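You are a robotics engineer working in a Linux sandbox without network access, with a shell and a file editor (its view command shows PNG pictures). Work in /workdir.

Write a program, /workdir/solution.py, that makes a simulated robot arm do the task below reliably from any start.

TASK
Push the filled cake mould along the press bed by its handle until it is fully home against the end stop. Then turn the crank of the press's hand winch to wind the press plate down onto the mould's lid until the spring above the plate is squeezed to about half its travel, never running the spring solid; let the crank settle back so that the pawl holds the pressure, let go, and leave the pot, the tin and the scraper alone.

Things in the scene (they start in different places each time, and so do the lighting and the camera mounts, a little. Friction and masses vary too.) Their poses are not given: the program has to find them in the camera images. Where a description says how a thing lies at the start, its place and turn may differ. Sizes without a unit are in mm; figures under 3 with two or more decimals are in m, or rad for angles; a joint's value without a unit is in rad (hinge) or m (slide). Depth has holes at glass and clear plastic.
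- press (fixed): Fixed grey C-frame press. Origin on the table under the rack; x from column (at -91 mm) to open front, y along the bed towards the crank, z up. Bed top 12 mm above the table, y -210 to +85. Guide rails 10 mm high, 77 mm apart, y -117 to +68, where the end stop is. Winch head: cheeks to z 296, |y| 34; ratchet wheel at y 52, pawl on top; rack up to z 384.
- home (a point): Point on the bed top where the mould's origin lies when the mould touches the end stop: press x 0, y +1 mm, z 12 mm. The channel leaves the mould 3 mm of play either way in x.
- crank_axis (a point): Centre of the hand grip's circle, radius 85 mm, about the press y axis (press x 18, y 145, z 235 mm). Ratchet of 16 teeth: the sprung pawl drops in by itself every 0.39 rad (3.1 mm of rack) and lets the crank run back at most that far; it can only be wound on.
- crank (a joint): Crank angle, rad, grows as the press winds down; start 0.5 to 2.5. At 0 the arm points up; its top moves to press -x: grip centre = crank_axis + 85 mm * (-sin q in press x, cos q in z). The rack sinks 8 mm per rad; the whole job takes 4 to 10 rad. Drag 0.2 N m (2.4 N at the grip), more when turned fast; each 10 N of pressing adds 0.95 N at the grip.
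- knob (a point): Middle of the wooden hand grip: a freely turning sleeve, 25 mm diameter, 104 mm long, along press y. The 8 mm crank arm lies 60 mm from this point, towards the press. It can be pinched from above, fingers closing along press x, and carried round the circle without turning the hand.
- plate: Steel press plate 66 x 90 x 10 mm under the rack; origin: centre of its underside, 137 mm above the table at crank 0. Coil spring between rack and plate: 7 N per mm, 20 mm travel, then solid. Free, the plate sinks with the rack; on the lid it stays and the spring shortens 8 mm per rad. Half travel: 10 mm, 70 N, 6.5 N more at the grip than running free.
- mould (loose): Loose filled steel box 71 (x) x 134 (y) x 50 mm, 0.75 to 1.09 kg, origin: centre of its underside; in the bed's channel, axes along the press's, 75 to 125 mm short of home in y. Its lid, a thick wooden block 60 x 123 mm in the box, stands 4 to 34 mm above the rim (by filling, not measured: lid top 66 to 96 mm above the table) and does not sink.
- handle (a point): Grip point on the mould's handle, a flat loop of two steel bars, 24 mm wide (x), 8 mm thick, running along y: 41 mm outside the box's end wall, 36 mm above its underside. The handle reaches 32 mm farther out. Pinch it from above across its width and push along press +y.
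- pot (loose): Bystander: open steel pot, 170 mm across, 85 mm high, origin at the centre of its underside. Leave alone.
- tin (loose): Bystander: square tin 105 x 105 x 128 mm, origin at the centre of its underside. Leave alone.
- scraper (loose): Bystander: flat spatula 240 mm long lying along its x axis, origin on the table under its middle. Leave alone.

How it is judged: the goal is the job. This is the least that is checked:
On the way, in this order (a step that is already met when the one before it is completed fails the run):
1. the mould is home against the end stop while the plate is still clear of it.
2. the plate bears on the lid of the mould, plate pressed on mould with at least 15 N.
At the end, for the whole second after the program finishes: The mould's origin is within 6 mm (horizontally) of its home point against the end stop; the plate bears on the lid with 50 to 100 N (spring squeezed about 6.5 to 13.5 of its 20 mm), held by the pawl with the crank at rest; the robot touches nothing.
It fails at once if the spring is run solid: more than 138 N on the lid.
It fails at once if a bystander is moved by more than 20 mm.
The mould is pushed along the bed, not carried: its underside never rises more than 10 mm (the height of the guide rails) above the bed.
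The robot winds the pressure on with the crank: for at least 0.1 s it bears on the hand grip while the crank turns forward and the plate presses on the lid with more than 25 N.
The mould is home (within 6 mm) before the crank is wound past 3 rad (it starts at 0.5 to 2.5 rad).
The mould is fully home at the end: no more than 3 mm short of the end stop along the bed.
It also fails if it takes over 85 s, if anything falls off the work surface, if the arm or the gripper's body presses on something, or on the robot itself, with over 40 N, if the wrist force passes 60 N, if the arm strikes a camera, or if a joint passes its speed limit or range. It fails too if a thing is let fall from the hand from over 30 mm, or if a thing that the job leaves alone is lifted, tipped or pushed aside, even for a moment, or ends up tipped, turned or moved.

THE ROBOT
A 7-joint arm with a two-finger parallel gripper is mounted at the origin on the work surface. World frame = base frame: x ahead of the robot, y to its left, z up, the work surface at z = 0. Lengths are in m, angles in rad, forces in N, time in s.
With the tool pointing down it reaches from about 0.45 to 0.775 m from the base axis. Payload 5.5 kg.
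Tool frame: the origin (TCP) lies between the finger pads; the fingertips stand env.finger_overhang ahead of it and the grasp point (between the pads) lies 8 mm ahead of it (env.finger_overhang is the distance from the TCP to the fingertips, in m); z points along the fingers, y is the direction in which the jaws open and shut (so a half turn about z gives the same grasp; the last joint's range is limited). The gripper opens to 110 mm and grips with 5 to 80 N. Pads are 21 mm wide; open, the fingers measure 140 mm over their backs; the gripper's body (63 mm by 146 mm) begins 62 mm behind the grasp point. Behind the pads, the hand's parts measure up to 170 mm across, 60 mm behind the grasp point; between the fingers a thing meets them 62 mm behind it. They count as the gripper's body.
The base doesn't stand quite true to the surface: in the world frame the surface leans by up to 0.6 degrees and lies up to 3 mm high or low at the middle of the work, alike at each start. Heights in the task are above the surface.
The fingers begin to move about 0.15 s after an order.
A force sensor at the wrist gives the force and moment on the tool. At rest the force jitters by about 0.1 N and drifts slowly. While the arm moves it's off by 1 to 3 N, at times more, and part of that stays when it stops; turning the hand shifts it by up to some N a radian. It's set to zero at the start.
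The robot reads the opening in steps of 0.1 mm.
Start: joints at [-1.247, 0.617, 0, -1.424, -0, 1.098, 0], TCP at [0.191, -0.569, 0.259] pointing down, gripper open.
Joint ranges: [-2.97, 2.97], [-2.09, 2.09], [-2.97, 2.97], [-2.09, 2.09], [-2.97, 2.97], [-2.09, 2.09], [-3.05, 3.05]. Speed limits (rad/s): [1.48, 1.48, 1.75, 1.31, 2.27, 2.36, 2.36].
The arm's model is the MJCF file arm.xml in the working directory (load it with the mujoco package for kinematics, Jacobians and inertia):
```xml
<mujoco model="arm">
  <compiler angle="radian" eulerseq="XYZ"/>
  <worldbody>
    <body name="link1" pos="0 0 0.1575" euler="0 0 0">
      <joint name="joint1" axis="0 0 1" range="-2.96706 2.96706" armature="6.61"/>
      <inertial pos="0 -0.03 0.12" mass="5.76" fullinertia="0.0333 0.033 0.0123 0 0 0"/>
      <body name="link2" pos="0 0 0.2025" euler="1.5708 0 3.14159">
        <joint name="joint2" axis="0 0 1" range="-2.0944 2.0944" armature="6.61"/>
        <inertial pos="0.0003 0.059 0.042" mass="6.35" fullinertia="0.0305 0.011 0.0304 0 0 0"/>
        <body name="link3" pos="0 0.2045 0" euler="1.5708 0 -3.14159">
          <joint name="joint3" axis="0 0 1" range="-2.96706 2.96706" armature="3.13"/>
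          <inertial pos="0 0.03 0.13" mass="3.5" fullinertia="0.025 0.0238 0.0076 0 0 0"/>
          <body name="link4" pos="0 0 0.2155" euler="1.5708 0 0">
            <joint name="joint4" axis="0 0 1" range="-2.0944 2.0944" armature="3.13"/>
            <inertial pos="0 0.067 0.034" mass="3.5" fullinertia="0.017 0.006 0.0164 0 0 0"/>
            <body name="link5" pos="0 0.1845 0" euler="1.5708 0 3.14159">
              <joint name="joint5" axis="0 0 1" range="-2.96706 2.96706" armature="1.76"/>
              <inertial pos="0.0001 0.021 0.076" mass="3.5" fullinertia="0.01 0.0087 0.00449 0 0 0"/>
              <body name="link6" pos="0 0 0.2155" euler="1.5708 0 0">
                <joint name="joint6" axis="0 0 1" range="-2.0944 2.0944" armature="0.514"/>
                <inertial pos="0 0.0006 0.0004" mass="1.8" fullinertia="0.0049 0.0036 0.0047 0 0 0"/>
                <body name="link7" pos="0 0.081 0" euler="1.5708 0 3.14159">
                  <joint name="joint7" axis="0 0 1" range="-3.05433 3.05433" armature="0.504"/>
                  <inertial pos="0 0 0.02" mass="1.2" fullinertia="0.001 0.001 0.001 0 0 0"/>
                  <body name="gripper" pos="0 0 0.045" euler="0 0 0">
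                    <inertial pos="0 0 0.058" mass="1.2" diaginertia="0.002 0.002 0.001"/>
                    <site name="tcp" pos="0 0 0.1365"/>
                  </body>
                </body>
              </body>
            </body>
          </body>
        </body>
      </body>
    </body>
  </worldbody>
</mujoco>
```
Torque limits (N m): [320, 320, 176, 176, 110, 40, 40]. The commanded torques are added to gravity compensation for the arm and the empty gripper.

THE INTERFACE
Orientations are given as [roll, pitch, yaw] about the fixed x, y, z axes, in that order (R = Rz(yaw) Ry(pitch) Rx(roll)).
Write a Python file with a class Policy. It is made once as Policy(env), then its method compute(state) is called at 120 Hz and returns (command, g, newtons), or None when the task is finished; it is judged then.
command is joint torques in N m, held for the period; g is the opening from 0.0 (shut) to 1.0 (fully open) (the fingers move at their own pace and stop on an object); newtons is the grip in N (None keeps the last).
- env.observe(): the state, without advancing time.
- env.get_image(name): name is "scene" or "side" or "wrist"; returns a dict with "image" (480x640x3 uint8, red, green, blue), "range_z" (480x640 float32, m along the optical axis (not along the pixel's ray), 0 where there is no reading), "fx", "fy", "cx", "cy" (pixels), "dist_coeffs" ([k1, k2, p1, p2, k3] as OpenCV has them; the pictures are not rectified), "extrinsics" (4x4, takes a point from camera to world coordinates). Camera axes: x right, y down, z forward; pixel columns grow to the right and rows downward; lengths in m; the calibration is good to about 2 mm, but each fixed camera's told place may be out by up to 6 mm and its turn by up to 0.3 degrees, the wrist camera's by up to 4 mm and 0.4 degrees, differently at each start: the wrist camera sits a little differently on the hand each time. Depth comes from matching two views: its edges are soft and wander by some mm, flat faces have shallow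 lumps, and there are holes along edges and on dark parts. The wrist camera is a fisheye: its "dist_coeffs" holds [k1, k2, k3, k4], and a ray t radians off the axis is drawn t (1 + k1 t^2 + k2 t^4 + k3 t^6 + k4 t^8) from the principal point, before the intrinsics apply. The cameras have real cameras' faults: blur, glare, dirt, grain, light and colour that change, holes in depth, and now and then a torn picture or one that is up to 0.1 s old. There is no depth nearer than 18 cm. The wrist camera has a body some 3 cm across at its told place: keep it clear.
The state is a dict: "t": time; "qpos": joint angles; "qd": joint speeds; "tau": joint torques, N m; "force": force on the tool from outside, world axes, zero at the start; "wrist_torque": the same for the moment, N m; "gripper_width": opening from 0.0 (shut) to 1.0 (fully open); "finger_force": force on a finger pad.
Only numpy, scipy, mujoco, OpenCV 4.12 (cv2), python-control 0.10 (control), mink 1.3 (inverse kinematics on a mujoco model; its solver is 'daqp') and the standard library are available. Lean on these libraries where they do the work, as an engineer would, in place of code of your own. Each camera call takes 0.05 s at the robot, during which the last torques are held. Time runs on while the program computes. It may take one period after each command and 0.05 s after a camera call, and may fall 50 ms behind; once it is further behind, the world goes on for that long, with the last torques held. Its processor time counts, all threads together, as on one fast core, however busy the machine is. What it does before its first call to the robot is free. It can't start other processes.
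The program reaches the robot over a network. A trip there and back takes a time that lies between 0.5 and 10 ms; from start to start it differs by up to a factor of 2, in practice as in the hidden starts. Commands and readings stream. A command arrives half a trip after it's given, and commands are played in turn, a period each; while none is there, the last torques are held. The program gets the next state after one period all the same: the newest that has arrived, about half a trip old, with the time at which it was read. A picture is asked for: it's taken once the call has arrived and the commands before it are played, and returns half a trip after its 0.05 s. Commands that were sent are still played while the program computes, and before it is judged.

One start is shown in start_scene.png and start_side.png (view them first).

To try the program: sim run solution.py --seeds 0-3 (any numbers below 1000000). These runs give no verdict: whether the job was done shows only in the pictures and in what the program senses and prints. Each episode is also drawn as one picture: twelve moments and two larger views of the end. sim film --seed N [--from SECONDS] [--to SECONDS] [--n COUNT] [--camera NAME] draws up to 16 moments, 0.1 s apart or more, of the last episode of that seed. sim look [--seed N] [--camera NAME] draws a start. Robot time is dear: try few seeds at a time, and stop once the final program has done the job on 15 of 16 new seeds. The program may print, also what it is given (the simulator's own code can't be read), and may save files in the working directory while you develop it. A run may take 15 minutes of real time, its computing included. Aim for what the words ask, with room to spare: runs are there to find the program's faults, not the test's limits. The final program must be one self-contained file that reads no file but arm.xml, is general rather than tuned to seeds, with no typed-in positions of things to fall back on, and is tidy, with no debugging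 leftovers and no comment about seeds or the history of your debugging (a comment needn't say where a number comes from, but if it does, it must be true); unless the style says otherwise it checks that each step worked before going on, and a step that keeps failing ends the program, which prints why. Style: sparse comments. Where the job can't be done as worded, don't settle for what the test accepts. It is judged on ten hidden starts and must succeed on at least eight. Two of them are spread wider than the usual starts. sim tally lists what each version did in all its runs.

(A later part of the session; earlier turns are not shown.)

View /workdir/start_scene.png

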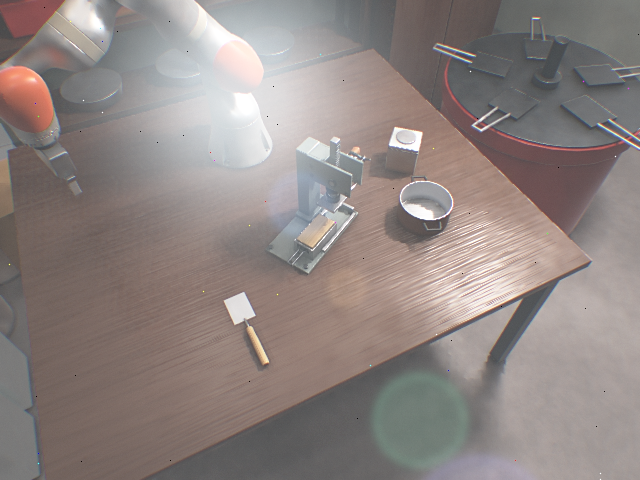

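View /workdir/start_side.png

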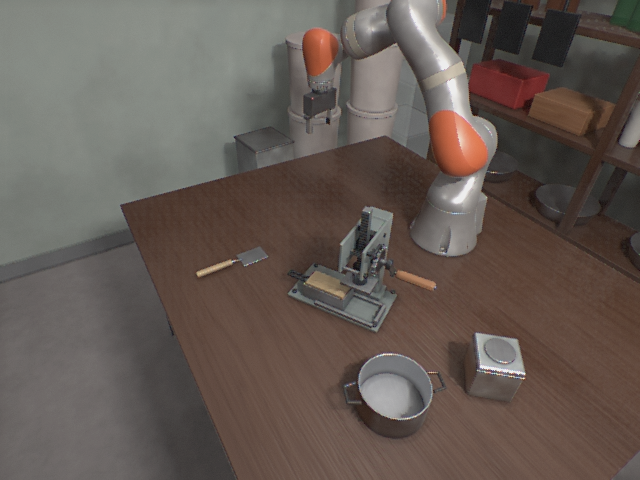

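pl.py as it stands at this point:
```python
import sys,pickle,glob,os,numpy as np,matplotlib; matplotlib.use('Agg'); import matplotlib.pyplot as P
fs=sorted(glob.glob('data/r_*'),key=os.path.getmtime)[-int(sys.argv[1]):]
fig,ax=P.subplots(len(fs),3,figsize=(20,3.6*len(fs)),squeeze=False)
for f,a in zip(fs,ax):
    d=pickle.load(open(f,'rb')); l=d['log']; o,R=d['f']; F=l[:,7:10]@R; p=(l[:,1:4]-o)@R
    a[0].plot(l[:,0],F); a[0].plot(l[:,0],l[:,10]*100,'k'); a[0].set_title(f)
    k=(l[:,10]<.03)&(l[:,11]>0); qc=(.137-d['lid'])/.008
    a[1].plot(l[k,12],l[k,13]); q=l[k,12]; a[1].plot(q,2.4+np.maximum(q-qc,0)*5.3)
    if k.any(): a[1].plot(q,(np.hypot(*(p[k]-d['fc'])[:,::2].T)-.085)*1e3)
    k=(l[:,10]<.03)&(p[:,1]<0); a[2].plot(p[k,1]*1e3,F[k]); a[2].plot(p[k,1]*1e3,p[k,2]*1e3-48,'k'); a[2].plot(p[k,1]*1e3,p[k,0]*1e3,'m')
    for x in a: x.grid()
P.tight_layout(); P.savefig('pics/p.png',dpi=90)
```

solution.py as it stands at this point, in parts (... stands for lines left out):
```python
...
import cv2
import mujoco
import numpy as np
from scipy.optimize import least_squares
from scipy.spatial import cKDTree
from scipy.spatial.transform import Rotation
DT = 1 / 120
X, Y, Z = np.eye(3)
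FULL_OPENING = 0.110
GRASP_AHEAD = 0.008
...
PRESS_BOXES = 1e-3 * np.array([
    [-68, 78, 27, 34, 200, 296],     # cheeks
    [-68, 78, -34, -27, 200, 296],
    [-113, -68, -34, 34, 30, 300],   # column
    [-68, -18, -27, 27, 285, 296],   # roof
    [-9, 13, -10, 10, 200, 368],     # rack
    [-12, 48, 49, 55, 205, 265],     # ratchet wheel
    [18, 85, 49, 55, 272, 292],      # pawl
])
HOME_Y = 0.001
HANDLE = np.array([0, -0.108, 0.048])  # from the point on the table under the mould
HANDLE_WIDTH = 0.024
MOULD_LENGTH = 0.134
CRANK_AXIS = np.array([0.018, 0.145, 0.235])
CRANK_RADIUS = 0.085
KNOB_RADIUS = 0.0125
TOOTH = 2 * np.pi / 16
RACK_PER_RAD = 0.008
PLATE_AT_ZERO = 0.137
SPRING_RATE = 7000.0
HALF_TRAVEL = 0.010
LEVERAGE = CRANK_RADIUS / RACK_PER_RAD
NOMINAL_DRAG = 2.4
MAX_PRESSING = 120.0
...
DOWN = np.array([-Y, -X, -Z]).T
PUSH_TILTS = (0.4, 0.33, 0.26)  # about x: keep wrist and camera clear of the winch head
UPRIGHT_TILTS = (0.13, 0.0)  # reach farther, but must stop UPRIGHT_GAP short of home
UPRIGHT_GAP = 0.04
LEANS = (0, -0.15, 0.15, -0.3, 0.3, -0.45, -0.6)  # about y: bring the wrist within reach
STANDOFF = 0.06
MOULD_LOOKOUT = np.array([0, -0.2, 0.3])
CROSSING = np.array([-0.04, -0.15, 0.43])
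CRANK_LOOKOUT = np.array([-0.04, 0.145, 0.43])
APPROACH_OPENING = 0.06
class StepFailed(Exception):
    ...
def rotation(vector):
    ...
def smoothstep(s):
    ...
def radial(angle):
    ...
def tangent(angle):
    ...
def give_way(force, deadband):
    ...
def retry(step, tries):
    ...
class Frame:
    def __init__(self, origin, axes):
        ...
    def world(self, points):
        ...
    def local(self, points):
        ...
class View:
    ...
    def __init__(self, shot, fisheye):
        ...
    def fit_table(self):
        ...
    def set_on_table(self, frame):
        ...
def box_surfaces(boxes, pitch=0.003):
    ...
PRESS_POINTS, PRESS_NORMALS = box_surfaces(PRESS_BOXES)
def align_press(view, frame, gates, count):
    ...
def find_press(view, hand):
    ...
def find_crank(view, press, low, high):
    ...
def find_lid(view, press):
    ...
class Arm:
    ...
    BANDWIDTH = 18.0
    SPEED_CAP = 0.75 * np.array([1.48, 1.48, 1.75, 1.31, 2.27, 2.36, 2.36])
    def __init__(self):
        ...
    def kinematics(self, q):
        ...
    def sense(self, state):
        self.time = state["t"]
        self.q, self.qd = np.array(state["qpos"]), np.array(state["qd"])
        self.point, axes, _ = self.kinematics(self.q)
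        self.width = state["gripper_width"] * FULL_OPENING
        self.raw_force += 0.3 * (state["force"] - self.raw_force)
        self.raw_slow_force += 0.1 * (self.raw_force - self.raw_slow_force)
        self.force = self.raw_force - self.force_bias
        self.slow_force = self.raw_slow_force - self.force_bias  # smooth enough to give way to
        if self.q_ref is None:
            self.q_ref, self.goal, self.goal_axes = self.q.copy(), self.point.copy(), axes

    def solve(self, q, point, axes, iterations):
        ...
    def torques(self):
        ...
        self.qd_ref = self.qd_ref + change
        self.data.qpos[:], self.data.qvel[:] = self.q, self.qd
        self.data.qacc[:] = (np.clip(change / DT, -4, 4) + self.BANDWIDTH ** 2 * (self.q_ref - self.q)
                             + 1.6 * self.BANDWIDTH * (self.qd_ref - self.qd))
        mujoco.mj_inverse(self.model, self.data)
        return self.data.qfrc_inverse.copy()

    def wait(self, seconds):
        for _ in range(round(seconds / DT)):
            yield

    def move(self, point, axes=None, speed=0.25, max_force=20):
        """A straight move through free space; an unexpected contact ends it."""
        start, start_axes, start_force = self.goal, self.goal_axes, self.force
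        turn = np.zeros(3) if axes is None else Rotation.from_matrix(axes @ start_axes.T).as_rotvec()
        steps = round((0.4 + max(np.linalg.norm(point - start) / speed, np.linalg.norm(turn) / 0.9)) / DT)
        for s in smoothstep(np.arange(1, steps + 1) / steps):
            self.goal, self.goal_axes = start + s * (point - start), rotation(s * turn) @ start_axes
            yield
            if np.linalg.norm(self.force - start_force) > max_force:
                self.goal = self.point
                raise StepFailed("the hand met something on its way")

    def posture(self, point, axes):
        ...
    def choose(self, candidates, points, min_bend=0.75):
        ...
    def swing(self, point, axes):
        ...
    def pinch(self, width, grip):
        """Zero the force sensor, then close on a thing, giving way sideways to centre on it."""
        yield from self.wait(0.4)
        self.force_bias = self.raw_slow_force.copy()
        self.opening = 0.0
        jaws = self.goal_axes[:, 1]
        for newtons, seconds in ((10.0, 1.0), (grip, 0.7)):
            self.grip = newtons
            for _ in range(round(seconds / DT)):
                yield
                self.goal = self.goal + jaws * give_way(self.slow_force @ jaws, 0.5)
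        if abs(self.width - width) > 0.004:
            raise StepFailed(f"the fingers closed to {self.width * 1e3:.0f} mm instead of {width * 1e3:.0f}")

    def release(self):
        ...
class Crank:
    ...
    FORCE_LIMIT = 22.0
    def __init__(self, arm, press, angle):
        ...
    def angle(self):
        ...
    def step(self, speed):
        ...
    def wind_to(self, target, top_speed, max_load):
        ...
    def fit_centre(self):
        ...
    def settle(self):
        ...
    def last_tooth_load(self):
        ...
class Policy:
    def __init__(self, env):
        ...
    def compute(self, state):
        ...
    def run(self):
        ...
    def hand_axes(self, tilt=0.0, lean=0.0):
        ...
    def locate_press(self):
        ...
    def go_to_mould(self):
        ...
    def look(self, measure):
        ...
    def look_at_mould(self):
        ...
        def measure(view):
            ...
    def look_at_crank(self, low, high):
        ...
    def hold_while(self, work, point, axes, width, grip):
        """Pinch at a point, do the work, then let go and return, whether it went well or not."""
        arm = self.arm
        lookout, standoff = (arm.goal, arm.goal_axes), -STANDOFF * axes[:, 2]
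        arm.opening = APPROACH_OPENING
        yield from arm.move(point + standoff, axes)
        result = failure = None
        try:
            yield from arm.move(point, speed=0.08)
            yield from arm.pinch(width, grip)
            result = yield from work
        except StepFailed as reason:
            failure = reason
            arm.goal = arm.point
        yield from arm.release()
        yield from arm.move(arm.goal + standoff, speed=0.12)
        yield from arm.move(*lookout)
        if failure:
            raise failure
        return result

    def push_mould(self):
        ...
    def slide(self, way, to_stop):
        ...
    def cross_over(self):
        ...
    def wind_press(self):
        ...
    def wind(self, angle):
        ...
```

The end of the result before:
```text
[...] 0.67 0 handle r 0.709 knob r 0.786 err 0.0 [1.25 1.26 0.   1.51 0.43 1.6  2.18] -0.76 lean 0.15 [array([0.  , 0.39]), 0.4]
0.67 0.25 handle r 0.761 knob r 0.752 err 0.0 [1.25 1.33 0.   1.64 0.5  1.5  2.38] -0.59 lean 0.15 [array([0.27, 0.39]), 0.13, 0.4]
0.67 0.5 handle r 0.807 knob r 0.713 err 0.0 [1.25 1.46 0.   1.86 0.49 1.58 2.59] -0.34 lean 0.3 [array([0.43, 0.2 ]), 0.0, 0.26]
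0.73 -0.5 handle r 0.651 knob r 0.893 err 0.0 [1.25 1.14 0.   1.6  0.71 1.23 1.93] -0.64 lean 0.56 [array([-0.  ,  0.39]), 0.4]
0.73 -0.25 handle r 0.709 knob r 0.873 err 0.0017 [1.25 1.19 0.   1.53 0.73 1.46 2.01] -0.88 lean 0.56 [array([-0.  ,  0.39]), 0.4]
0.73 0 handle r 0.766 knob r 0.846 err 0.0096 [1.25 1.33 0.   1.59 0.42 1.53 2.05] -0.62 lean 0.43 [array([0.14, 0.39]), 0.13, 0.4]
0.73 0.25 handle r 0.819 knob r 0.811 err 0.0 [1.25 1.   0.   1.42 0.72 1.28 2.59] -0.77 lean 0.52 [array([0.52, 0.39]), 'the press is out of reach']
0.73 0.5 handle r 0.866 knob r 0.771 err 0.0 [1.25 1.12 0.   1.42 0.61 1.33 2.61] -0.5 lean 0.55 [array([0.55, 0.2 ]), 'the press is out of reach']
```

```bash
cd /workdir; cat solution.py logtail.py - > dev.py <<'E'

def _forced(self,c,points,min_bend=.75):
    yield
    return {14:12,5:4,3:2,7:5}[len(c)]
Arm.choose=_forced
E
sim run dev.py --seeds 0,3; python3 pl.py 2
```

View /workdir/pics/p.png

```text
seed 0: ran (48.26 s, 0.06 s of it while the program computed)
  peaks (forces smoothed over 0.04 s; joint_speed as a share of its limit): {'wrist_N': 24.5, 'joint_speed': 0.66}
  printed:
    Mould 80 mm short of home, lid top at 90.7 mm.
    Pushed 40.4 mm; seen 39.4 mm short of home.
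    Pushed 39.9 mm; seen -0.2 mm short of home.
    Spring squeezed 11.3 mm (79 N) by the crank's angle; 62 N felt over the last tooth.
    Crank wound from 1.58 to 7.19 rad; seen at 7.19 rad after letting go.
    Done.
    data/r_67058.pkl [ 0.671 -0.019 -0.001] 0.07 [-0.0016 -0.     -0.0022] q4 -1.84 -0.94
seed 3: ran (46.92 s, 0.1 s of it while the program computed)
  peaks (forces smoothed over 0.04 s; joint_speed as a share of its limit): {'wrist_N': 55.65, 'joint_speed': 0.86}
  printed:
    Mould 104 mm short of home, lid top at 77.7 mm.
    Pushed 63.6 mm; seen 40.3 mm short of home.
    Pushed 40.8 mm; seen -0.0 mm short of home.
    Trying again: the crank resists too much.
    Stopped: the crank resists too much.
    data/r_59152.pkl [ 0.592 -0.185 -0.001] 0.03 [-0.0228  0.     -0.011 ] q4 -2.06 -0.96
seed 0 drawn, picture: /workdir/pics/film_21_0.png
seed 3 drawn, picture: /workdir/pics/film_21_3.png
2 run
```

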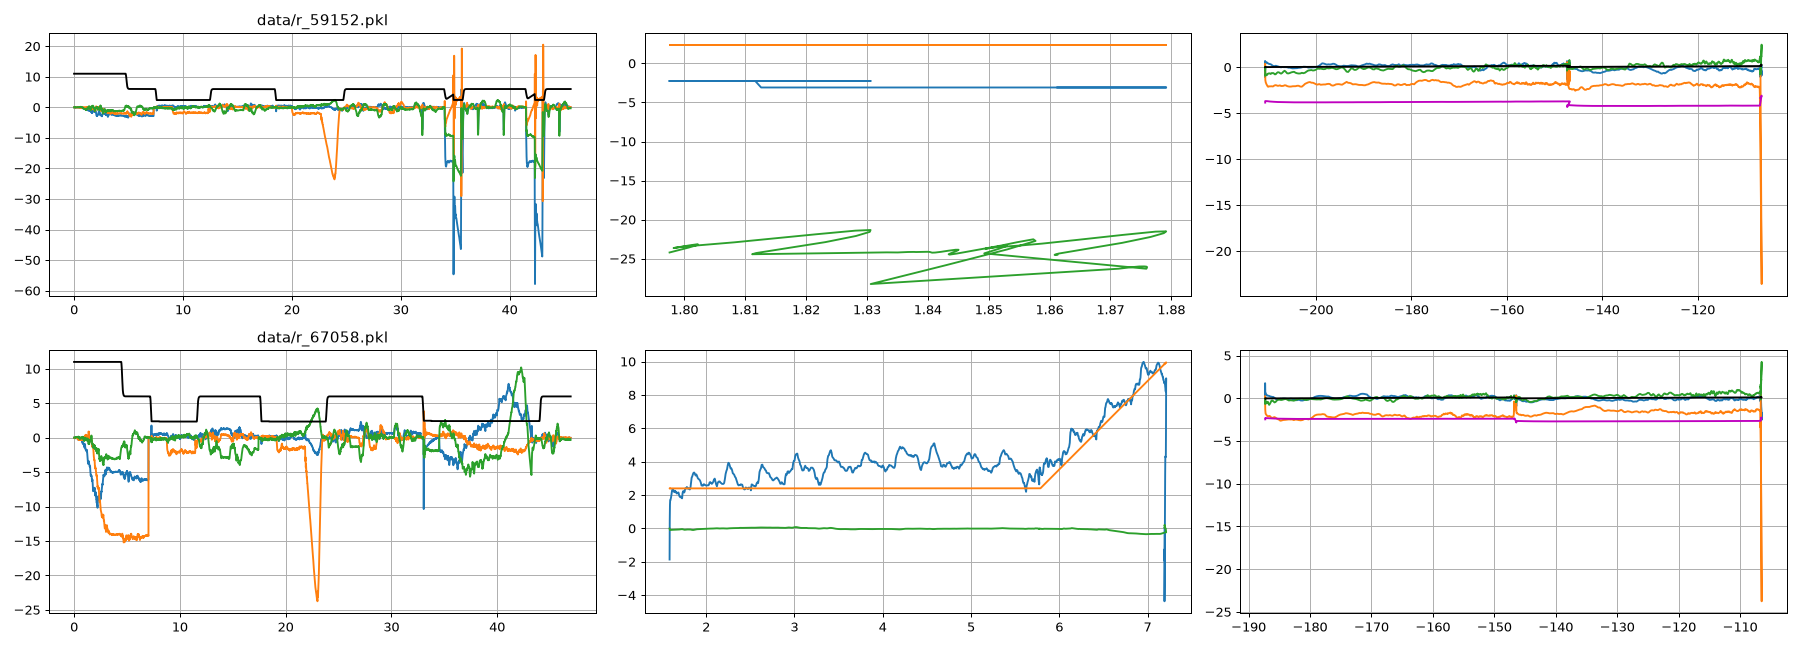

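```bash
cd /workdir; python3 - <<'E'
s=open('solution.py').read()
def rep(a,b):
    global s
    assert s.count(a)==1,a
    s=s.replace(a,b)
rep("    def wait(self",'''    def stay(self):
        """Take the present pose as the goal, which unloads any contact."""
        self.q_ref = self.q.copy()
        self.goal, self.goal_axes, _ = self.kinematics(self.q)

    def wait(self''')
rep("            self.q_ref, self.goal, self.goal_axes = self.q.copy(), self.point.copy(), axes\n","            self.stay()\n")
rep("self.point, axes, _ = self.kinematics(self.q)","self.point = self.kinematics(self.q)[0]")
rep("                self.goal = self.point\n","                self.stay()\n")
rep("            arm.goal = arm.point\n","            arm.stay()\n")
rep('''give_way(self.slow_force @ jaws, 0.5)
''','''give_way(self.slow_force @ jaws, 0.5)
                if np.linalg.norm(self.slow_force) > 25:
                    raise StepFailed("the fingers closed off centre")
''')
rep('''            yield from arm.pinch(''','''            if np.linalg.norm(arm.point - point) > 0.004:
                raise StepFailed("the hand did not reach the grasp")
            yield from arm.pinch(''')
open('solution.py','w').write(s)
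E
sed -n '148,$p' solution.py; sim run solution.py --seeds 100-105
```

```text


PRESS_POINTS, PRESS_NORMALS = box_surfaces(PRESS_BOXES)


def align_press(view, frame, gates, count):
    """Point-to-plane ICP in the table plane. Returns the frame and the share of points matched."""
    facing = np.sum((frame.local(view.eye) - PRESS_POINTS) * PRESS_NORMALS, axis=1) > 0
    model, normals = PRESS_POINTS[facing], PRESS_NORMALS[facing]
    tree = cKDTree(model, balanced_tree=False)
    x, y, z = frame.local(view.points).T
    head = (z > 0.16) & (np.hypot(x, y) < 0.2)
    column = (z > 0.04) & (abs(x + 0.1) < 0.04) & (abs(y) < 0.05)
    points = view.points[head | column]
    if len(points) < 100:
        return frame, 0.0
    points = points[::max(1, len(points) // count)]
    for gate in gates:
        local = frame.local(points)
        distance, index = tree.query(local)
        n, gap = normals[index], local - model[index]
        past_edge = np.linalg.norm(gap * (1 - abs(n)), axis=1) > 0.0025
        n[past_edge] = gap[past_edge] / distance[past_edge, None]
        weight = 1 / (1 + (distance / gate) ** 2)
        terms = np.c_[n[:, :2], local[:, 0] * n[:, 1] - local[:, 1] * n[:, 0]]
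        step = np.linalg.lstsq(terms * weight[:, None], np.sum(gap * n, axis=1) * weight, rcond=1e-3)[0]
        frame = Frame(frame.world([step[0], step[1], 0]), frame.axes @ rotation(step[2] * Z))
    return frame, np.mean(distance < 0.005)


def find_press(view, hand):
    """Try every turn of the press about its head. Returns the frame and the share of points matched."""
    points = view.points
    view.points = points[(points[:, 2] > 0.03) & (np.hypot(*points[:, :2].T) < 0.9)
                         & (np.hypot(*(points - hand)[:, :2].T) > 0.13)]
    local = view.table.local(view.points)
    top = local[abs(local[:, 2] - 0.295) < 0.015, :2][::3]
    if len(top) < 20:
        return None, 0.0
    cluster = max(cKDTree(top).query_ball_point(top, 0.1), key=len)
    centre = view.table.world(np.r_[np.median(top[cluster], axis=0), 0])
    fits = []
    for yaw in np.arange(16) * np.pi / 8:
        axes = view.table.axes @ rotation(yaw * Z)
        guess = Frame(centre + 0.035 * axes[:, 0], axes)
        fits.append(align_press(view, guess, np.geomspace(0.04, 0.008, 8), 200))
        yield
    best = sorted(fits, key=lambda fit: fit[1])[-4:]
    return max((align_press(view, frame, np.geomspace(0.015, 0.006, 10), 600) for frame, _ in best), key=lambda fit: fit[1])


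def find_crank(view, press, low, high):
    """The crank angle, between low and high, that puts most points on the grip's visible side."""
    local = press.local(view.points) - CRANK_AXIS
    local = local[(abs(local[:, 1]) < 0.04) & (abs(np.hypot(*local[:, ::2].T) - CRANK_RADIUS) < 0.025)]
    eye = press.local(view.eye) - CRANK_AXIS
    angles = np.arange(low, high, 0.01)
    votes = []
    for angle in angles:
        centre = CRANK_RADIUS * radial(angle)
        offset = (local - centre)[:, ::2]
        on_sleeve = np.exp(-((np.hypot(*offset.T) - KNOB_RADIUS) / 0.005) ** 2)
        votes.append(on_sleeve @ (offset @ (eye - centre)[::2] > 0))
    if max(votes) < 30:
        raise StepFailed("the crank's hand grip is not where it can be")
    return angles[np.argmax(votes)]


def find_lid(view, press):
    """Centre of the lid's top in the press frame; only the mould's handle end need be visible."""
    x, y, z = press.local(view.points).T
    on_top = (abs(x) < 0.045) & (y > -0.22) & (y < -0.03) & (z > 0.058) & (z < 0.105)
    x, y, z = x[on_top], y[on_top], z[on_top]
    strips = [y[abs(x - middle) < 0.003] for middle in np.linspace(-0.024, 0.024, 9)]
    ends = [strip.min() for strip in strips if len(strip) > 8]
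    if len(ends) < 6:
        raise StepFailed("the mould is not visible")
    rim = np.median(ends)
    core = (abs(x) < 0.022) & (y > rim + 0.012) & (y < rim + MOULD_LENGTH - 0.012)
    if core.sum() < 30:
        raise StepFailed("the mould's lid is not visible")
    height = np.median(z[core])
    sides = np.percentile(x[abs(z - height) < 0.003], [3, 97])
    return np.array([sides.mean(), rim + MOULD_LENGTH / 2, height])


class Arm:
    """Tracks a pose of the grasp point with differential IK and inertia-weighted PD."""

    BANDWIDTH = 18.0
    SPEED_CAP = 0.75 * np.array([1.48, 1.48, 1.75, 1.31, 2.27, 2.36, 2.36])

    def __init__(self):
        self.model = mujoco.MjModel.from_xml_path("arm.xml")
        self.model.opt.gravity[:] = 0
        self.data = mujoco.MjData(self.model)
        self.q_ref = None
        self.qd_ref = np.zeros(7)
        self.raw_force, self.raw_slow_force, self.force_bias = np.zeros((3, 3))
        self.opening, self.grip = FULL_OPENING, 20.0

    def kinematics(self, q):
        self.data.qpos[:] = q
        mujoco.mj_kinematics(self.model, self.data)
        mujoco.mj_comPos(self.model, self.data)
        axes = self.data.site("tcp").xmat.reshape(3, 3).copy()
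        point = self.data.site("tcp").xpos + GRASP_AHEAD * axes[:, 2]
        jacobian = np.zeros((6, 7))
        mujoco.mj_jac(self.model, self.data, jacobian[:3], jacobian[3:], point, self.model.body("gripper").id)
        return point, axes, jacobian

    def sense(self, state):
        self.time = state["t"]
        self.q, self.qd = np.array(state["qpos"]), np.array(state["qd"])
        self.point = self.kinematics(self.q)[0]
        self.width = state["gripper_width"] * FULL_OPENING
        self.raw_force += 0.3 * (state["force"] - self.raw_force)
        self.raw_slow_force += 0.1 * (self.raw_force - self.raw_slow_force)
        self.force = self.raw_force - self.force_bias
        self.slow_force = self.raw_slow_force - self.force_bias  # smooth enough to give way to
        if self.q_ref is None:
            self.stay()

    def solve(self, q, point, axes, iterations):
        """Newton steps towards the pose, with joint 3 at zero so that the elbow stays up."""
        for _ in range(iterations):
            here, here_axes, jacobian = self.kinematics(q)
            error = np.r_[point - here, Rotation.from_matrix(axes @ here_axes.T).as_rotvec(), -q[2]]
            jacobian = np.vstack([jacobian, np.eye(7)[2]])
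            q = q + np.linalg.solve(jacobian.T @ jacobian + 1e-4 * np.eye(7), jacobian.T @ error)
        return np.clip(q, self.model.jnt_range[:, 0] + 0.05, self.model.jnt_range[:, 1] - 0.05)

    def torques(self):
        qd = (self.solve(self.q_ref, self.goal, self.goal_axes, 2) - self.q_ref) / DT
        qd /= max(1.0, np.max(abs(qd) / self.SPEED_CAP))
        self.q_ref = self.q_ref + qd * DT
        change = 0.5 * (qd - self.qd_ref)
        self.qd_ref = self.qd_ref + change
        self.data.qpos[:], self.data.qvel[:] = self.q, self.qd
        self.data.qacc[:] = (np.clip(change / DT, -4, 4) + self.BANDWIDTH ** 2 * (self.q_ref - self.q)
                             + 1.6 * self.BANDWIDTH * (self.qd_ref - self.qd))
        mujoco.mj_inverse(self.model, self.data)
        return self.data.qfrc_inverse.copy()

    def stay(self):
        """Take the present pose as the goal, which unloads any contact."""
        self.q_ref = self.q.copy()
        self.goal, self.goal_axes, _ = self.kinematics(self.q)

    def wait(self, seconds):
        for _ in range(round(seconds / DT)):
            yield

    def move(self, point, axes=None, speed=0.25, max_force=20):
        """A straight move through free space; an unexpected contact ends it."""
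        start, start_axes, start_force = self.goal, self.goal_axes, self.force
        turn = np.zeros(3) if axes is None else Rotation.from_matrix(axes @ start_axes.T).as_rotvec()
        steps = round((0.4 + max(np.linalg.norm(point - start) / speed, np.linalg.norm(turn) / 0.9)) / DT)
        for s in smoothstep(np.arange(1, steps + 1) / steps):
            self.goal, self.goal_axes = start + s * (point - start), rotation(s * turn) @ start_axes
            yield
            if np.linalg.norm(self.force - start_force) > max_force:
                self.stay()
                raise StepFailed("the hand met something on its way")

    def posture(self, point, axes):
        guess = self.q_ref.copy()
        guess[0] = np.arctan2(point[1], point[0])
        twist = self.kinematics(guess)[1].T @ axes
        guess[6] += np.arctan2(twist[1, 0], twist[0, 0])
        return self.solve(guess, point, axes, 10)

    def choose(self, candidates, points, min_bend=0.75):
        """The first hand turn that keeps the elbow well bent and off its stop at all points, or the best."""
        margins = []
        for axes in candidates:
            margin = np.inf
            for point in points:
                q = self.posture(point, axes)
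                reached = np.linalg.norm(self.kinematics(q)[0] - point) < 0.001
                margin = min(margin, -q[3] - min_bend, q[3] + 1.95) if reached else -np.inf
                yield
            margins.append(margin)
            if margin > 0:
                break
        if max(margins) < 0.25 - min_bend:
            raise StepFailed("the press is out of reach")
        return int(np.argmax(margins))

    def swing(self, point, axes):
        """A joint-space move, for long ways and large turns."""
        start = self.q_ref
        way = self.posture(point, axes) - start
        steps = round((0.3 + 1.9 * np.max(abs(way) / self.SPEED_CAP)) / DT)
        for s in smoothstep(np.arange(1, steps + 1) / steps):
            self.goal, self.goal_axes, _ = self.kinematics(start + s * way)
            yield

    def pinch(self, width, grip):
        """Zero the force sensor, then close on a thing, giving way sideways to centre on it."""
        yield from self.wait(0.4)
        self.force_bias = self.raw_slow_force.copy()
        self.opening = 0.0
        jaws = self.goal_axes[:, 1]
        for newtons, seconds in ((10.0, 1.0), (grip, 0.7)):
            self.grip = newtons
            for _ in range(round(seconds / DT)):
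                yield
                self.goal = self.goal + jaws * give_way(self.slow_force @ jaws, 0.5)
                if np.linalg.norm(self.slow_force) > 25:
                    raise StepFailed("the fingers closed off centre")
        if abs(self.width - width) > 0.004:
            raise StepFailed(f"the fingers closed to {self.width * 1e3:.0f} mm instead of {width * 1e3:.0f}")

    def release(self):
        self.opening = APPROACH_OPENING
        for _ in range(round(2 / DT)):
            yield
            if self.width > APPROACH_OPENING - 0.003:
                return
        raise StepFailed("the fingers did not open")


class Crank:
    """Carries the held grip round its circle, correcting the circle's centre by feel."""

    FORCE_LIMIT = 22.0

    def __init__(self, arm, press, angle):
        self.arm, self.press, self.command = arm, press, angle
        self.centre = press.local(arm.goal) - CRANK_RADIUS * radial(angle)
        self.fitted_centre = self.centre
        self.load = 0.0
        self.track, self.loads = [], []

    @property
    def angle(self):
        offset = self.press.local(self.arm.point) - self.fitted_centre
        return self.command + np.arctan2(offset @ tangent(self.command), offset @ radial(self.command))

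    def step(self, speed):
        self.command += speed * DT
        outward = radial(self.command)
        force, slow = self.arm.force @ self.press.axes, self.arm.slow_force @ self.press.axes
        self.centre = self.centre + outward * give_way(slow @ outward, 1) + Y * give_way(slow[1], 3)
        self.arm.goal = self.press.world(self.centre + CRANK_RADIUS * outward)
        self.load = -force @ tangent(self.command)
        if np.linalg.norm(force) > self.FORCE_LIMIT:
            raise StepFailed("the crank resists too much")
        if abs(self.arm.width - 2 * KNOB_RADIUS) > 0.004:
            raise StepFailed("the hand grip slipped from the fingers")
        yield

    def wind_to(self, target, top_speed, max_load):
        """Returns whether the target was reached before the load on the grip passed max_load."""
        end, speed = self.command + target - self.angle, 0.0
        while self.command < end:
            speed = min(top_speed, speed + 1.5 * DT, np.sqrt(3 * (end - self.command)))
            yield from self.step(speed)
            self.track.append(self.press.local(self.arm.point)[::2])
            self.loads.append((self.command, self.load))
            if np.mean([load for _, load in self.loads[-20:]]) > max_load:
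                return False
        return True

    def fit_centre(self):
        track, seen = np.array(self.track[::4]), self.fitted_centre[::2]
        x, z = least_squares(lambda c: np.r_[np.hypot(*(track - c).T) - CRANK_RADIUS, 0.5 * (c - seen)], seen).x
        self.fitted_centre = np.array([x, self.centre[1], z])

    def settle(self):
        """Ease back until the pawl stops the crank, and leave the hand unloaded."""
        start, speed = self.command, 0.0
        while self.load > -4:
            speed = max(-0.15, speed - DT)
            yield from self.step(speed)
            if start - self.command > 1.6 * TOOTH:
                raise StepFailed("the pawl does not catch")
        seat = self.command
        while self.load < 0 and self.command < seat + 0.02:
            yield from self.step(0.04)
        yield from self.arm.wait(0.2)

    def last_tooth_load(self):
        return np.mean([load for angle, load in self.loads if angle > self.command - TOOTH] or [self.load])


class Policy:
    def __init__(self, env):
        self.env = env
        self.arm = Arm()
        self.press = self.lid_height = self.crank = None
        self.drag = NOMINAL_DRAG
        self.script = self.run()

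    def compute(self, state):
        self.arm.sense(state)
        try:
            next(self.script)
        except StopIteration:
            return None
        return self.arm.torques(), self.arm.opening / FULL_OPENING, self.arm.grip

    def run(self):
        try:
            yield from retry(self.locate_press, 3)
            yield from self.go_to_mould()
            yield from retry(self.push_mould, 3)
            yield from self.cross_over()
            yield from retry(self.wind_press, 2)
        except StepFailed as reason:
            print(f"Stopped: {reason}.")
        else:
            print("Done.")
        yield from self.arm.wait(0.3)

    def hand_axes(self, tilt=0.0, lean=0.0):
        return self.press.axes @ rotation(lean * Y) @ rotation(tilt * X) @ DOWN

    def locate_press(self):
        fits = []
        for name in ("side", "scene"):
            view = View(self.env.get_image(name), fisheye=False)
            fits.append((yield from find_press(view, self.arm.point)))
        self.press, share = max(fits, key=lambda fit: fit[1])
        yield from self.arm.wait(0.2)
        if share < 0.5:
            raise StepFailed("nothing in view has the shape of the press")

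    def go_to_mould(self):
        lookout = self.press.world(MOULD_LOOKOUT)
        turns = [self.hand_axes(tilt, lean) for tilt in (0.4, 0.2) for lean in LEANS]
        choice = yield from self.arm.choose(turns, [lookout], 0.6)
        yield from self.arm.swing(lookout, turns[choice])

    def look(self, measure):
        """The median of a measurement over three good wrist pictures."""
        results = []
        yield from self.arm.wait(0.2)
        for _ in range(6):
            yield from self.arm.wait(0.1)
            try:
                results.append(measure(View(self.env.get_image("wrist"), fisheye=True)))
            except StepFailed as reason:
                failure = reason
            if len(results) == 3:
                yield from self.arm.wait(0.1)
                return np.median(results, axis=0)
        raise failure

    def look_at_mould(self):
        """Refine the press frame, and return the centre of the lid's top in it."""
        def measure(view):
            press, share = align_press(view, view.set_on_table(self.press), np.geomspace(0.03, 0.004, 14), 1000)
            if share < 0.6:
                raise StepFailed("the wrist camera does not recognise the press")
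            turn = Rotation.from_matrix(self.press.axes.T @ press.axes).as_rotvec()
            return press.origin, turn, find_lid(view, press)

        origin, turn, lid = yield from self.look(measure)
        self.press = Frame(origin, self.press.axes @ rotation(turn))
        return lid

    def look_at_crank(self, low, high):
        return (yield from self.look(lambda view: find_crank(view, view.set_on_table(self.press), low, high)))

    def hold_while(self, work, point, axes, width, grip):
        """Pinch at a point, do the work, then let go and return, whether it went well or not."""
        arm = self.arm
        lookout, standoff = (arm.goal, arm.goal_axes), -STANDOFF * axes[:, 2]
        arm.opening = APPROACH_OPENING
        yield from arm.move(point + standoff, axes)
        result = failure = None
        try:
            yield from arm.move(point, speed=0.08)
            if np.linalg.norm(arm.point - point) > 0.004:
                raise StepFailed("the hand did not reach the grasp")
            yield from arm.pinch(width, grip)
            result = yield from work
        except StepFailed as reason:
            failure = reason
            arm.stay()
        yield from arm.release()
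        yield from arm.move(arm.goal + standoff, speed=0.12)
        yield from arm.move(*lookout)
        if failure:
            raise failure
        return result

    def push_mould(self):
        lid = yield from self.look_at_mould()
        if self.lid_height is None:
            self.lid_height = lid[2]
        print(f"Mould {(HOME_Y - lid[1]) * 1e3:.0f} mm short of home, lid top at {self.lid_height * 1e3:.1f} mm.")
        for tilts in (PUSH_TILTS + UPRIGHT_TILTS, PUSH_TILTS):
            way = HOME_Y - lid[1]
            handle = self.press.world(lid * [1, 1, 0] + HANDLE)
            turns = [self.hand_axes(tilt) for tilt in tilts if tilt in PUSH_TILTS or way > UPRIGHT_GAP]
            choice = yield from self.arm.choose(turns, [handle], 0.6)
            to_stop = tilts[choice] in PUSH_TILTS
            work = self.slide(way if to_stop else way - UPRIGHT_GAP, to_stop)
            pushed = yield from self.hold_while(work, handle, turns[choice], HANDLE_WIDTH, 50.0)
            lid = yield from self.look_at_mould()
            print(f"Pushed {pushed * 1e3:.1f} mm; seen {(HOME_Y - lid[1]) * 1e3:.1f} mm short of home.")
            if to_stop:
                break
        if HOME_Y - lid[1] > 0.003:
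            raise StepFailed("the mould stopped short of the end stop")

    def slide(self, way, to_stop):
        """Push the given way along the bed, or to a hard stop about there; returns the distance covered."""
        arm, axes = self.arm, self.press.axes
        start, speed, blocked = arm.point, 0.0, 0.0
        for _ in range(round(10 / DT)):
            force = arm.slow_force @ axes
            covered = (arm.point - start) @ axes[:, 1]
            if not to_stop and covered > way:
                return covered
            if covered > way + 0.012:
                break
            blocked = blocked + DT if -force[1] > 20 else 0.0
            if blocked > 0.2:
                yield from arm.move(arm.point, speed=0.04, max_force=40)
                return covered
            cruise = np.clip(1.5 * (way - covered - 0.004), 0.008, 0.05)
            speed = min(speed + 0.1 * DT, cruise, (25 + force[1]) / 600)
            arm.goal = arm.goal + axes @ [give_way(force[0], 2), speed * DT, give_way(force[2], 4)]
            yield
        raise StepFailed("the end stop was not felt")

    def cross_over(self):
        """Pass over the press, leaning about the grip's axis as far as the arm's reach calls for."""
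        circle = [CRANK_AXIS + CRANK_RADIUS * radial(angle) for angle in np.arange(8) * np.pi / 4]
        points = self.press.world(circle + [CROSSING, CRANK_LOOKOUT])
        turns = [self.hand_axes(lean=lean) for lean in LEANS]
        choice = yield from self.arm.choose(turns, points)
        yield from self.arm.move(self.press.world(CROSSING), turns[choice])
        yield from self.arm.move(self.press.world(CRANK_LOOKOUT))

    def wind_press(self):
        low, high = (0.2, 2.8) if self.crank is None else self.crank.command + np.array([-0.8, 0.4])
        angle = yield from self.look_at_crank(low, high)
        knob = self.press.world(CRANK_AXIS + CRANK_RADIUS * radial(angle))
        seat = yield from self.hold_while(self.wind(angle), knob, self.arm.goal_axes, 2 * KNOB_RADIUS, 50.0)
        seen = yield from self.look_at_crank(seat - np.pi, seat + np.pi)
        print(f"Crank wound from {angle:.2f} to {seat:.2f} rad; seen at {seen:.2f} rad after letting go.")
        if abs(seen - seat) > TOOTH / 2:
            raise StepFailed("the pawl did not hold the crank")

    def wind(self, angle):
        """Wind on and settle on the tooth nearest to half travel; returns its crank angle."""
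        crank = self.crank = Crank(self.arm, self.press, angle)
        contact = (PLATE_AT_ZERO - self.lid_height) / RACK_PER_RAD
        half = contact + HALF_TRAVEL / RACK_PER_RAD
        if angle < contact - TOOTH:
            if not (yield from crank.wind_to(contact, 1.0, self.drag + MAX_PRESSING / LEVERAGE)):
                yield from crank.settle()
                raise StepFailed("the crank became heavy before the plate should have met the lid")
            crank.fit_centre()
            self.drag = crank.last_tooth_load()
        yield from crank.wind_to(half + 0.55 * TOOTH, 0.5, self.drag + MAX_PRESSING / LEVERAGE)
        felt = (crank.last_tooth_load() - self.drag) * LEVERAGE
        yield from crank.settle()
        squeeze = (crank.angle - contact) * RACK_PER_RAD
        print(f"Spring squeezed {squeeze * 1e3:.1f} mm ({squeeze * SPRING_RATE:.0f} N) by the crank's angle; "
              f"{felt:.0f} N felt over the last tooth.")
        if abs(squeeze - HALF_TRAVEL) > 0.0025 or felt < 30:
            raise StepFailed("the spring is not at half its travel")
        return crank.angle
seed 100: ran (38.64 s, 0.12 s of it while the program computed)
  peaks (forces smoothed over 0.04 s; joint_speed as a share of its limit): {'wrist_N': 24.22, 'joint_speed': 0.65}
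  printed:
    Mould 97 mm short of home, lid top at 95.6 mm.
    Pushed 96.3 mm; seen -0.3 mm short of home.
    Spring squeezed 9.8 mm (69 N) by the crank's angle; 66 N felt over the last tooth.
    Crank wound from 1.88 to 6.40 rad; seen at 6.39 rad after letting go.
    Done.
seed 101: ran (38.34 s, 0.06 s of it while the program computed)
  peaks (forces smoothed over 0.04 s; joint_speed as a share of its limit): {'wrist_N': 24.13, 'joint_speed': 0.66}
  printed:
    Mould 79 mm short of home, lid top at 90.3 mm.
    Pushed 79.8 mm; seen 0.2 mm short of home.
    Spring squeezed 10.8 mm (76 N) by the crank's angle; 67 N felt over the last tooth.
    Crank wound from 2.46 to 7.19 rad; seen at 7.18 rad after letting go.
    Done.
seed 102: ran (44.53 s, 0.07 s of it while the program computed)
  peaks (forces smoothed over 0.04 s; joint_speed as a share of its limit): {'wrist_N': 24.59, 'joint_speed': 0.66}
  printed:
    Mould 102 mm short of home, lid top at 69.3 mm.
    Pushed 102.5 mm; seen 0.6 mm short of home.
    Spring squeezed 8.6 mm (60 N) by the crank's angle; 90 N felt over the last tooth.
    Crank wound from 2.49 to 9.54 rad; seen at 9.56 rad after letting go.
    Done.
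seed 103: ran (42.93 s, 0.13 s of it while the program computed)
  peaks (forces smoothed over 0.04 s; joint_speed as a share of its limit): {'wrist_N': 24.68, 'joint_speed': 0.65}
  printed:
    Mould 93 mm short of home, lid top at 73.2 mm.
    Pushed 94.8 mm; seen 0.1 mm short of home.
    Spring squeezed 9.3 mm (65 N) by the crank's angle; 82 N felt over the last tooth.
    Crank wound from 1.42 to 9.15 rad; seen at 9.17 rad after letting go.
    Done.
seed 104: ran (42.92 s, 0.05 s of it while the program computed)
  peaks (forces smoothed over 0.04 s; joint_speed as a share of its limit): {'wrist_N': 24.01, 'joint_speed': 0.66}
  printed:
    Mould 86 mm short of home, lid top at 68.0 mm.
    Pushed 88.4 mm; seen -0.3 mm short of home.
    Spring squeezed 10.4 mm (73 N) by the crank's angle; 86 N felt over the last tooth.
    Crank wound from 1.80 to 9.93 rad; seen at 9.94 rad after letting go.
    Done.
seed 105: ran (41.5 s, 0.07 s of it while the program computed)
  peaks (forces smoothed over 0.04 s; joint_speed as a share of its limit): {'wrist_N': 24.29, 'joint_speed': 0.66}
  printed:
    Mould 115 mm short of home, lid top at 82.9 mm.
    Pushed 114.7 mm; seen 0.8 mm short of home.
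    Spring squeezed 9.6 mm (68 N) by the crank's angle; 65 N felt over the last tooth.
    Crank wound from 1.73 to 7.97 rad; seen at 7.97 rad after letting go.
    Done.
seed 100 drawn, picture: /workdir/pics/film_27_100.png
seed 101 drawn, picture: /workdir/pics/film_27_101.png
seed 102 drawn, picture: /workdir/pics/film_27_102.png
seed 103 drawn, picture: /workdir/pics/film_27_103.png
seed 104 drawn, picture: /workdir/pics/film_27_104.png
seed 105 drawn, picture: /workdir/pics/film_27_105.png
6 run
```

```bash
cd /workdir; python3 - <<'E'
s=open('solution.py').read()
s=s.replace('        self.time = state["t"]\n','')
s=s.replace("    return max((align_press(view, frame, np.geomspace(0.015, 0.006, 10), 600) for frame, _ in best), key=lambda fit: fit[1])","    refined = [align_press(view, frame, np.geomspace(0.015, 0.006, 10), 600) for frame, _ in best]\n    return max(refined, key=lambda fit: fit[1])")
open('solution.py','w').write(s)
E
sim run solution.py --seeds 2000-2007 | grep -v drawn | sed 's/(forces.*limit)//'
```

```text
seed 2000: ran (43.67 s, 0.12 s of it while the program computed)
  peaks : {'wrist_N': 23.59, 'joint_speed': 0.66}
  printed:
    Mould 95 mm short of home, lid top at 70.7 mm.
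    Pushed 95.9 mm; seen 0.8 mm short of home.
    Spring squeezed 10.0 mm (70 N) by the crank's angle; 89 N felt over the last tooth.
    Crank wound from 1.01 to 9.54 rad; seen at 9.55 rad after letting go.
    Done.
seed 2001: ran (43.05 s, 0.06 s of it while the program computed)
  peaks : {'wrist_N': 23.77, 'joint_speed': 0.66}
  printed:
    Mould 113 mm short of home, lid top at 83.0 mm.
    Pushed 115.1 mm; seen -0.3 mm short of home.
    Spring squeezed 9.8 mm (69 N) by the crank's angle; 73 N felt over the last tooth.
    Crank wound from 0.61 to 7.98 rad; seen at 7.98 rad after letting go.
    Done.
seed 2002: ran (38.53 s, 0.05 s of it while the program computed)
  peaks : {'wrist_N': 24.33, 'joint_speed': 0.65}
  printed:
    Mould 117 mm short of home, lid top at 93.9 mm.
    Pushed 118.6 mm; seen 0.1 mm short of home.
    Spring squeezed 11.3 mm (79 N) by the crank's angle; 68 N felt over the last tooth.
    Crank wound from 2.30 to 6.80 rad; seen at 6.80 rad after letting go.
    Done.
seed 2003: ran (45.29 s, 0.11 s of it while the program computed)
  peaks : {'wrist_N': 24.69, 'joint_speed': 0.65}
  printed:
    Mould 118 mm short of home, lid top at 66.6 mm.
    Pushed 119.0 mm; seen 0.1 mm short of home.
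    Spring squeezed 9.1 mm (64 N) by the crank's angle; 90 N felt over the last tooth.
    Crank wound from 1.03 to 9.94 rad; seen at 9.94 rad after letting go.
    Done.
seed 2004: ran (40.89 s, 0.16 s of it while the program computed)
  peaks : {'wrist_N': 24.08, 'joint_speed': 0.65}
  printed:
    Mould 123 mm short of home, lid top at 84.6 mm.
    Pushed 123.5 mm; seen -0.1 mm short of home.
    Spring squeezed 11.4 mm (80 N) by the crank's angle; 71 N felt over the last tooth.
    Crank wound from 0.87 to 7.97 rad; seen at 7.98 rad after letting go.
    Done.
seed 2005: ran (39.63 s, 0.06 s of it while the program computed)
  peaks : {'wrist_N': 24.28, 'joint_speed': 0.65}
  printed:
    Mould 96 mm short of home, lid top at 87.7 mm.
    Pushed 95.9 mm; seen 0.5 mm short of home.
    Spring squeezed 11.3 mm (79 N) by the crank's angle; 67 N felt over the last tooth.
    Crank wound from 0.50 to 7.58 rad; seen at 7.59 rad after letting go.
    Done.
seed 2006: ran (42.12 s, 0.12 s of it while the program computed)
  peaks : {'wrist_N': 24.03, 'joint_speed': 0.65}
  printed:
    Mould 88 mm short of home, lid top at 71.7 mm.
    Pushed 88.2 mm; seen 0.2 mm short of home.
    Spring squeezed 11.1 mm (78 N) by the crank's angle; 79 N felt over the last tooth.
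    Crank wound from 1.06 to 9.54 rad; seen at 9.55 rad after letting go.
    Done.
seed 2007: ran (40.68 s, 0.12 s of it while the program computed)
  peaks : {'wrist_N': 24.56, 'joint_speed': 0.66}
  printed:
    Mould 102 mm short of home, lid top at 81.5 mm.
    Pushed 101.6 mm; seen 0.5 mm short of home.
    Spring squeezed 11.4 mm (80 N) by the crank's angle; 70 N felt over the last tooth.
    Crank wound from 1.00 to 8.36 rad; seen at 8.37 rad after letting go.
    Done.
8 run
```

```bash
cd /workdir; sim run solution.py --seeds 2008-2015 | sed 's/(forces.*limit)//'; sim tally; cp $(ls -t pics/film_*_2015.png | head -1) pics/last.png
```

View /workdir/pics/last.png

```text
seed 2008: ran (39.93 s, 0.12 s of it while the program computed)
  peaks : {'wrist_N': 24.41, 'joint_speed': 0.65}
  printed:
    Mould 88 mm short of home, lid top at 92.8 mm.
    Pushed 87.6 mm; seen 0.0 mm short of home.
    Spring squeezed 10.1 mm (71 N) by the crank's angle; 68 N felt over the last tooth.
    Crank wound from 0.61 to 6.79 rad; seen at 6.78 rad after letting go.
    Done.
seed 2009: ran (41.67 s, 0.05 s of it while the program computed)
  peaks : {'wrist_N': 24.5, 'joint_speed': 0.65}
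  printed:
    Mould 116 mm short of home, lid top at 79.9 mm.
    Pushed 116.6 mm; seen 0.2 mm short of home.
    Spring squeezed 9.8 mm (69 N) by the crank's angle; 75 N felt over the last tooth.
    Crank wound from 1.95 to 8.36 rad; seen at 8.37 rad after letting go.
    Done.
seed 2010: ran (41.95 s, 0.07 s of it while the program computed)
  peaks : {'wrist_N': 23.68, 'joint_speed': 0.65}
  printed:
    Mould 101 mm short of home, lid top at 77.0 mm.
    Pushed 101.1 mm; seen -0.3 mm short of home.
    Spring squeezed 10.1 mm (71 N) by the crank's angle; 77 N felt over the last tooth.
    Crank wound from 0.90 to 8.76 rad; seen at 8.78 rad after letting go.
    Done.
seed 2011: ran (38.94 s, 0.05 s of it while the program computed)
  peaks : {'wrist_N': 24.03, 'joint_speed': 0.66}
  printed:
    Mould 103 mm short of home, lid top at 90.4 mm.
    Pushed 103.2 mm; seen 0.9 mm short of home.
    Spring squeezed 10.9 mm (76 N) by the crank's angle; 66 N felt over the last tooth.
    Crank wound from 2.37 to 7.19 rad; seen at 7.18 rad after letting go.
    Done.
seed 2012: ran (42.5 s, 0.07 s of it while the program computed)
  peaks : {'wrist_N': 24.47, 'joint_speed': 0.65}
  printed:
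    Mould 86 mm short of home, lid top at 73.6 mm.
    Pushed 86.5 mm; seen -0.4 mm short of home.
    Spring squeezed 9.8 mm (69 N) by the crank's angle; 81 N felt over the last tooth.
    Crank wound from 0.62 to 9.15 rad; seen at 9.16 rad after letting go.
    Done.
seed 2013: ran (39.27 s, 0.07 s of it while the program computed)
  peaks : {'wrist_N': 24.59, 'joint_speed': 0.65}
  printed:
    Mould 117 mm short of home, lid top at 93.3 mm.
    Pushed 118.5 mm; seen 1.1 mm short of home.
    Spring squeezed 10.6 mm (74 N) by the crank's angle; 67 N felt over the last tooth.
    Crank wound from 1.60 to 6.79 rad; seen at 6.78 rad after letting go.
    Done.
seed 2014: ran (43.42 s, 0.07 s of it while the program computed)
  peaks : {'wrist_N': 24.31, 'joint_speed': 0.65}
  printed:
    Mould 76 mm short of home, lid top at 72.0 mm.
    Pushed 76.2 mm; seen 0.4 mm short of home.
    Spring squeezed 8.2 mm (57 N) by the crank's angle; 80 N felt over the last tooth.
    Crank wound from 1.84 to 9.15 rad; seen at 9.17 rad after letting go.
    Done.
seed 2015: ran (41.83 s, 0.12 s of it while the program computed)
  peaks : {'wrist_N': 23.24, 'joint_speed': 0.66}
  printed:
    Mould 113 mm short of home, lid top at 78.2 mm.
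    Pushed 114.2 mm; seen 0.2 mm short of home.
    Spring squeezed 11.3 mm (79 N) by the crank's angle; 76 N felt over the last tooth.
    Crank wound from 0.66 to 8.76 rad; seen at 8.77 rad after letting go.
    Done.
seed 2008 drawn, picture: /workdir/pics/film_43_2008.png
seed 2009 drawn, picture: /workdir/pics/film_43_2009.png
seed 2010 drawn, picture: /workdir/pics/film_43_2010.png
seed 2011 drawn, picture: /workdir/pics/film_43_2011.png
seed 2012 drawn, picture: /workdir/pics/film_43_2012.png
seed 2013 drawn, picture: /workdir/pics/film_43_2013.png
seed 2014 drawn, picture: /workdir/pics/film_43_2014.png
seed 2015 drawn, picture: /workdir/pics/film_43_2015.png
8 run
version 1, cap.py: 8 runs, on seeds 0-7; peak wrist force 0 N, highest fall 0 mm, largest shift of a thing to be left alone 0 mm
version 2, cap2.py: 4 runs, on seeds 2,4-6; peak wrist force 3 N, highest fall 0 mm, largest shift of a thing to be left alone 0 mm
version 3, dev.py: 2 runs, on seeds 0,6; peak wrist force 24 N, highest fall 0 mm, largest shift of a thing to be left alone 0 mm
version 4, dev.py: 5 runs, on seeds 2,4-7; peak wrist force 24 N, highest fall 0 mm, largest shift of a thing to be left alone 0 mm
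version 5, dev.py: 2 runs, on seeds 0,3; peak wrist force 56 N, highest fall 0 mm, largest shift of a thing to be left alone 0 mm
version 6, solution.py: 6 runs, on seeds 100-105; peak wrist force 25 N, highest fall 0 mm, largest shift of a thing to be left alone 0 mm
version 7, solution.py as it stands: 16 runs, on seeds 2000-2015; peak wrist force 25 N, highest fall 0 mm, largest shift of a thing to be left alone 0 mm
```

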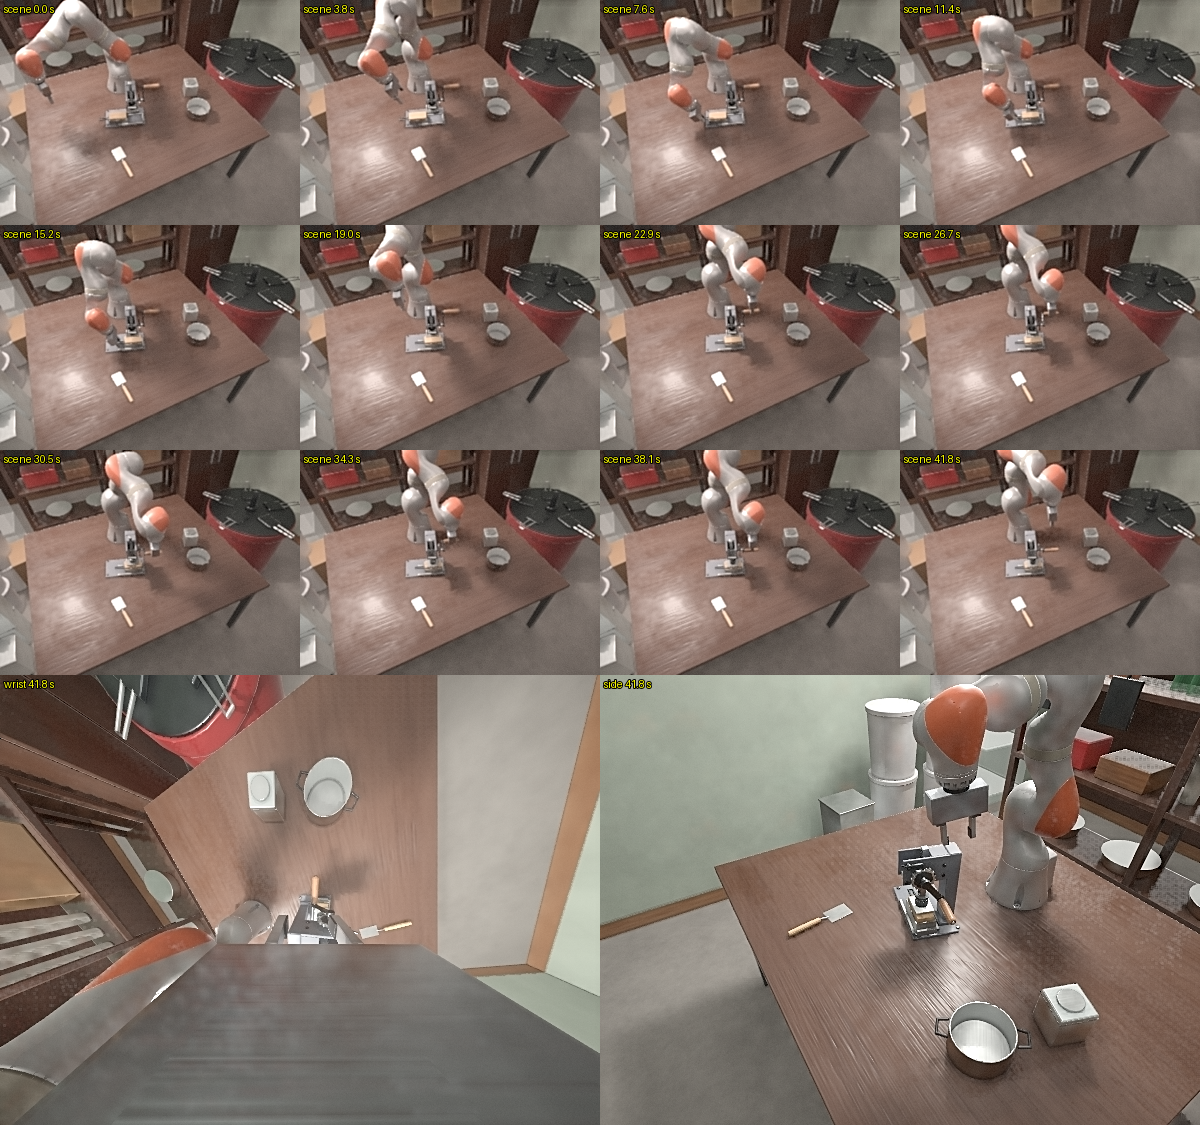

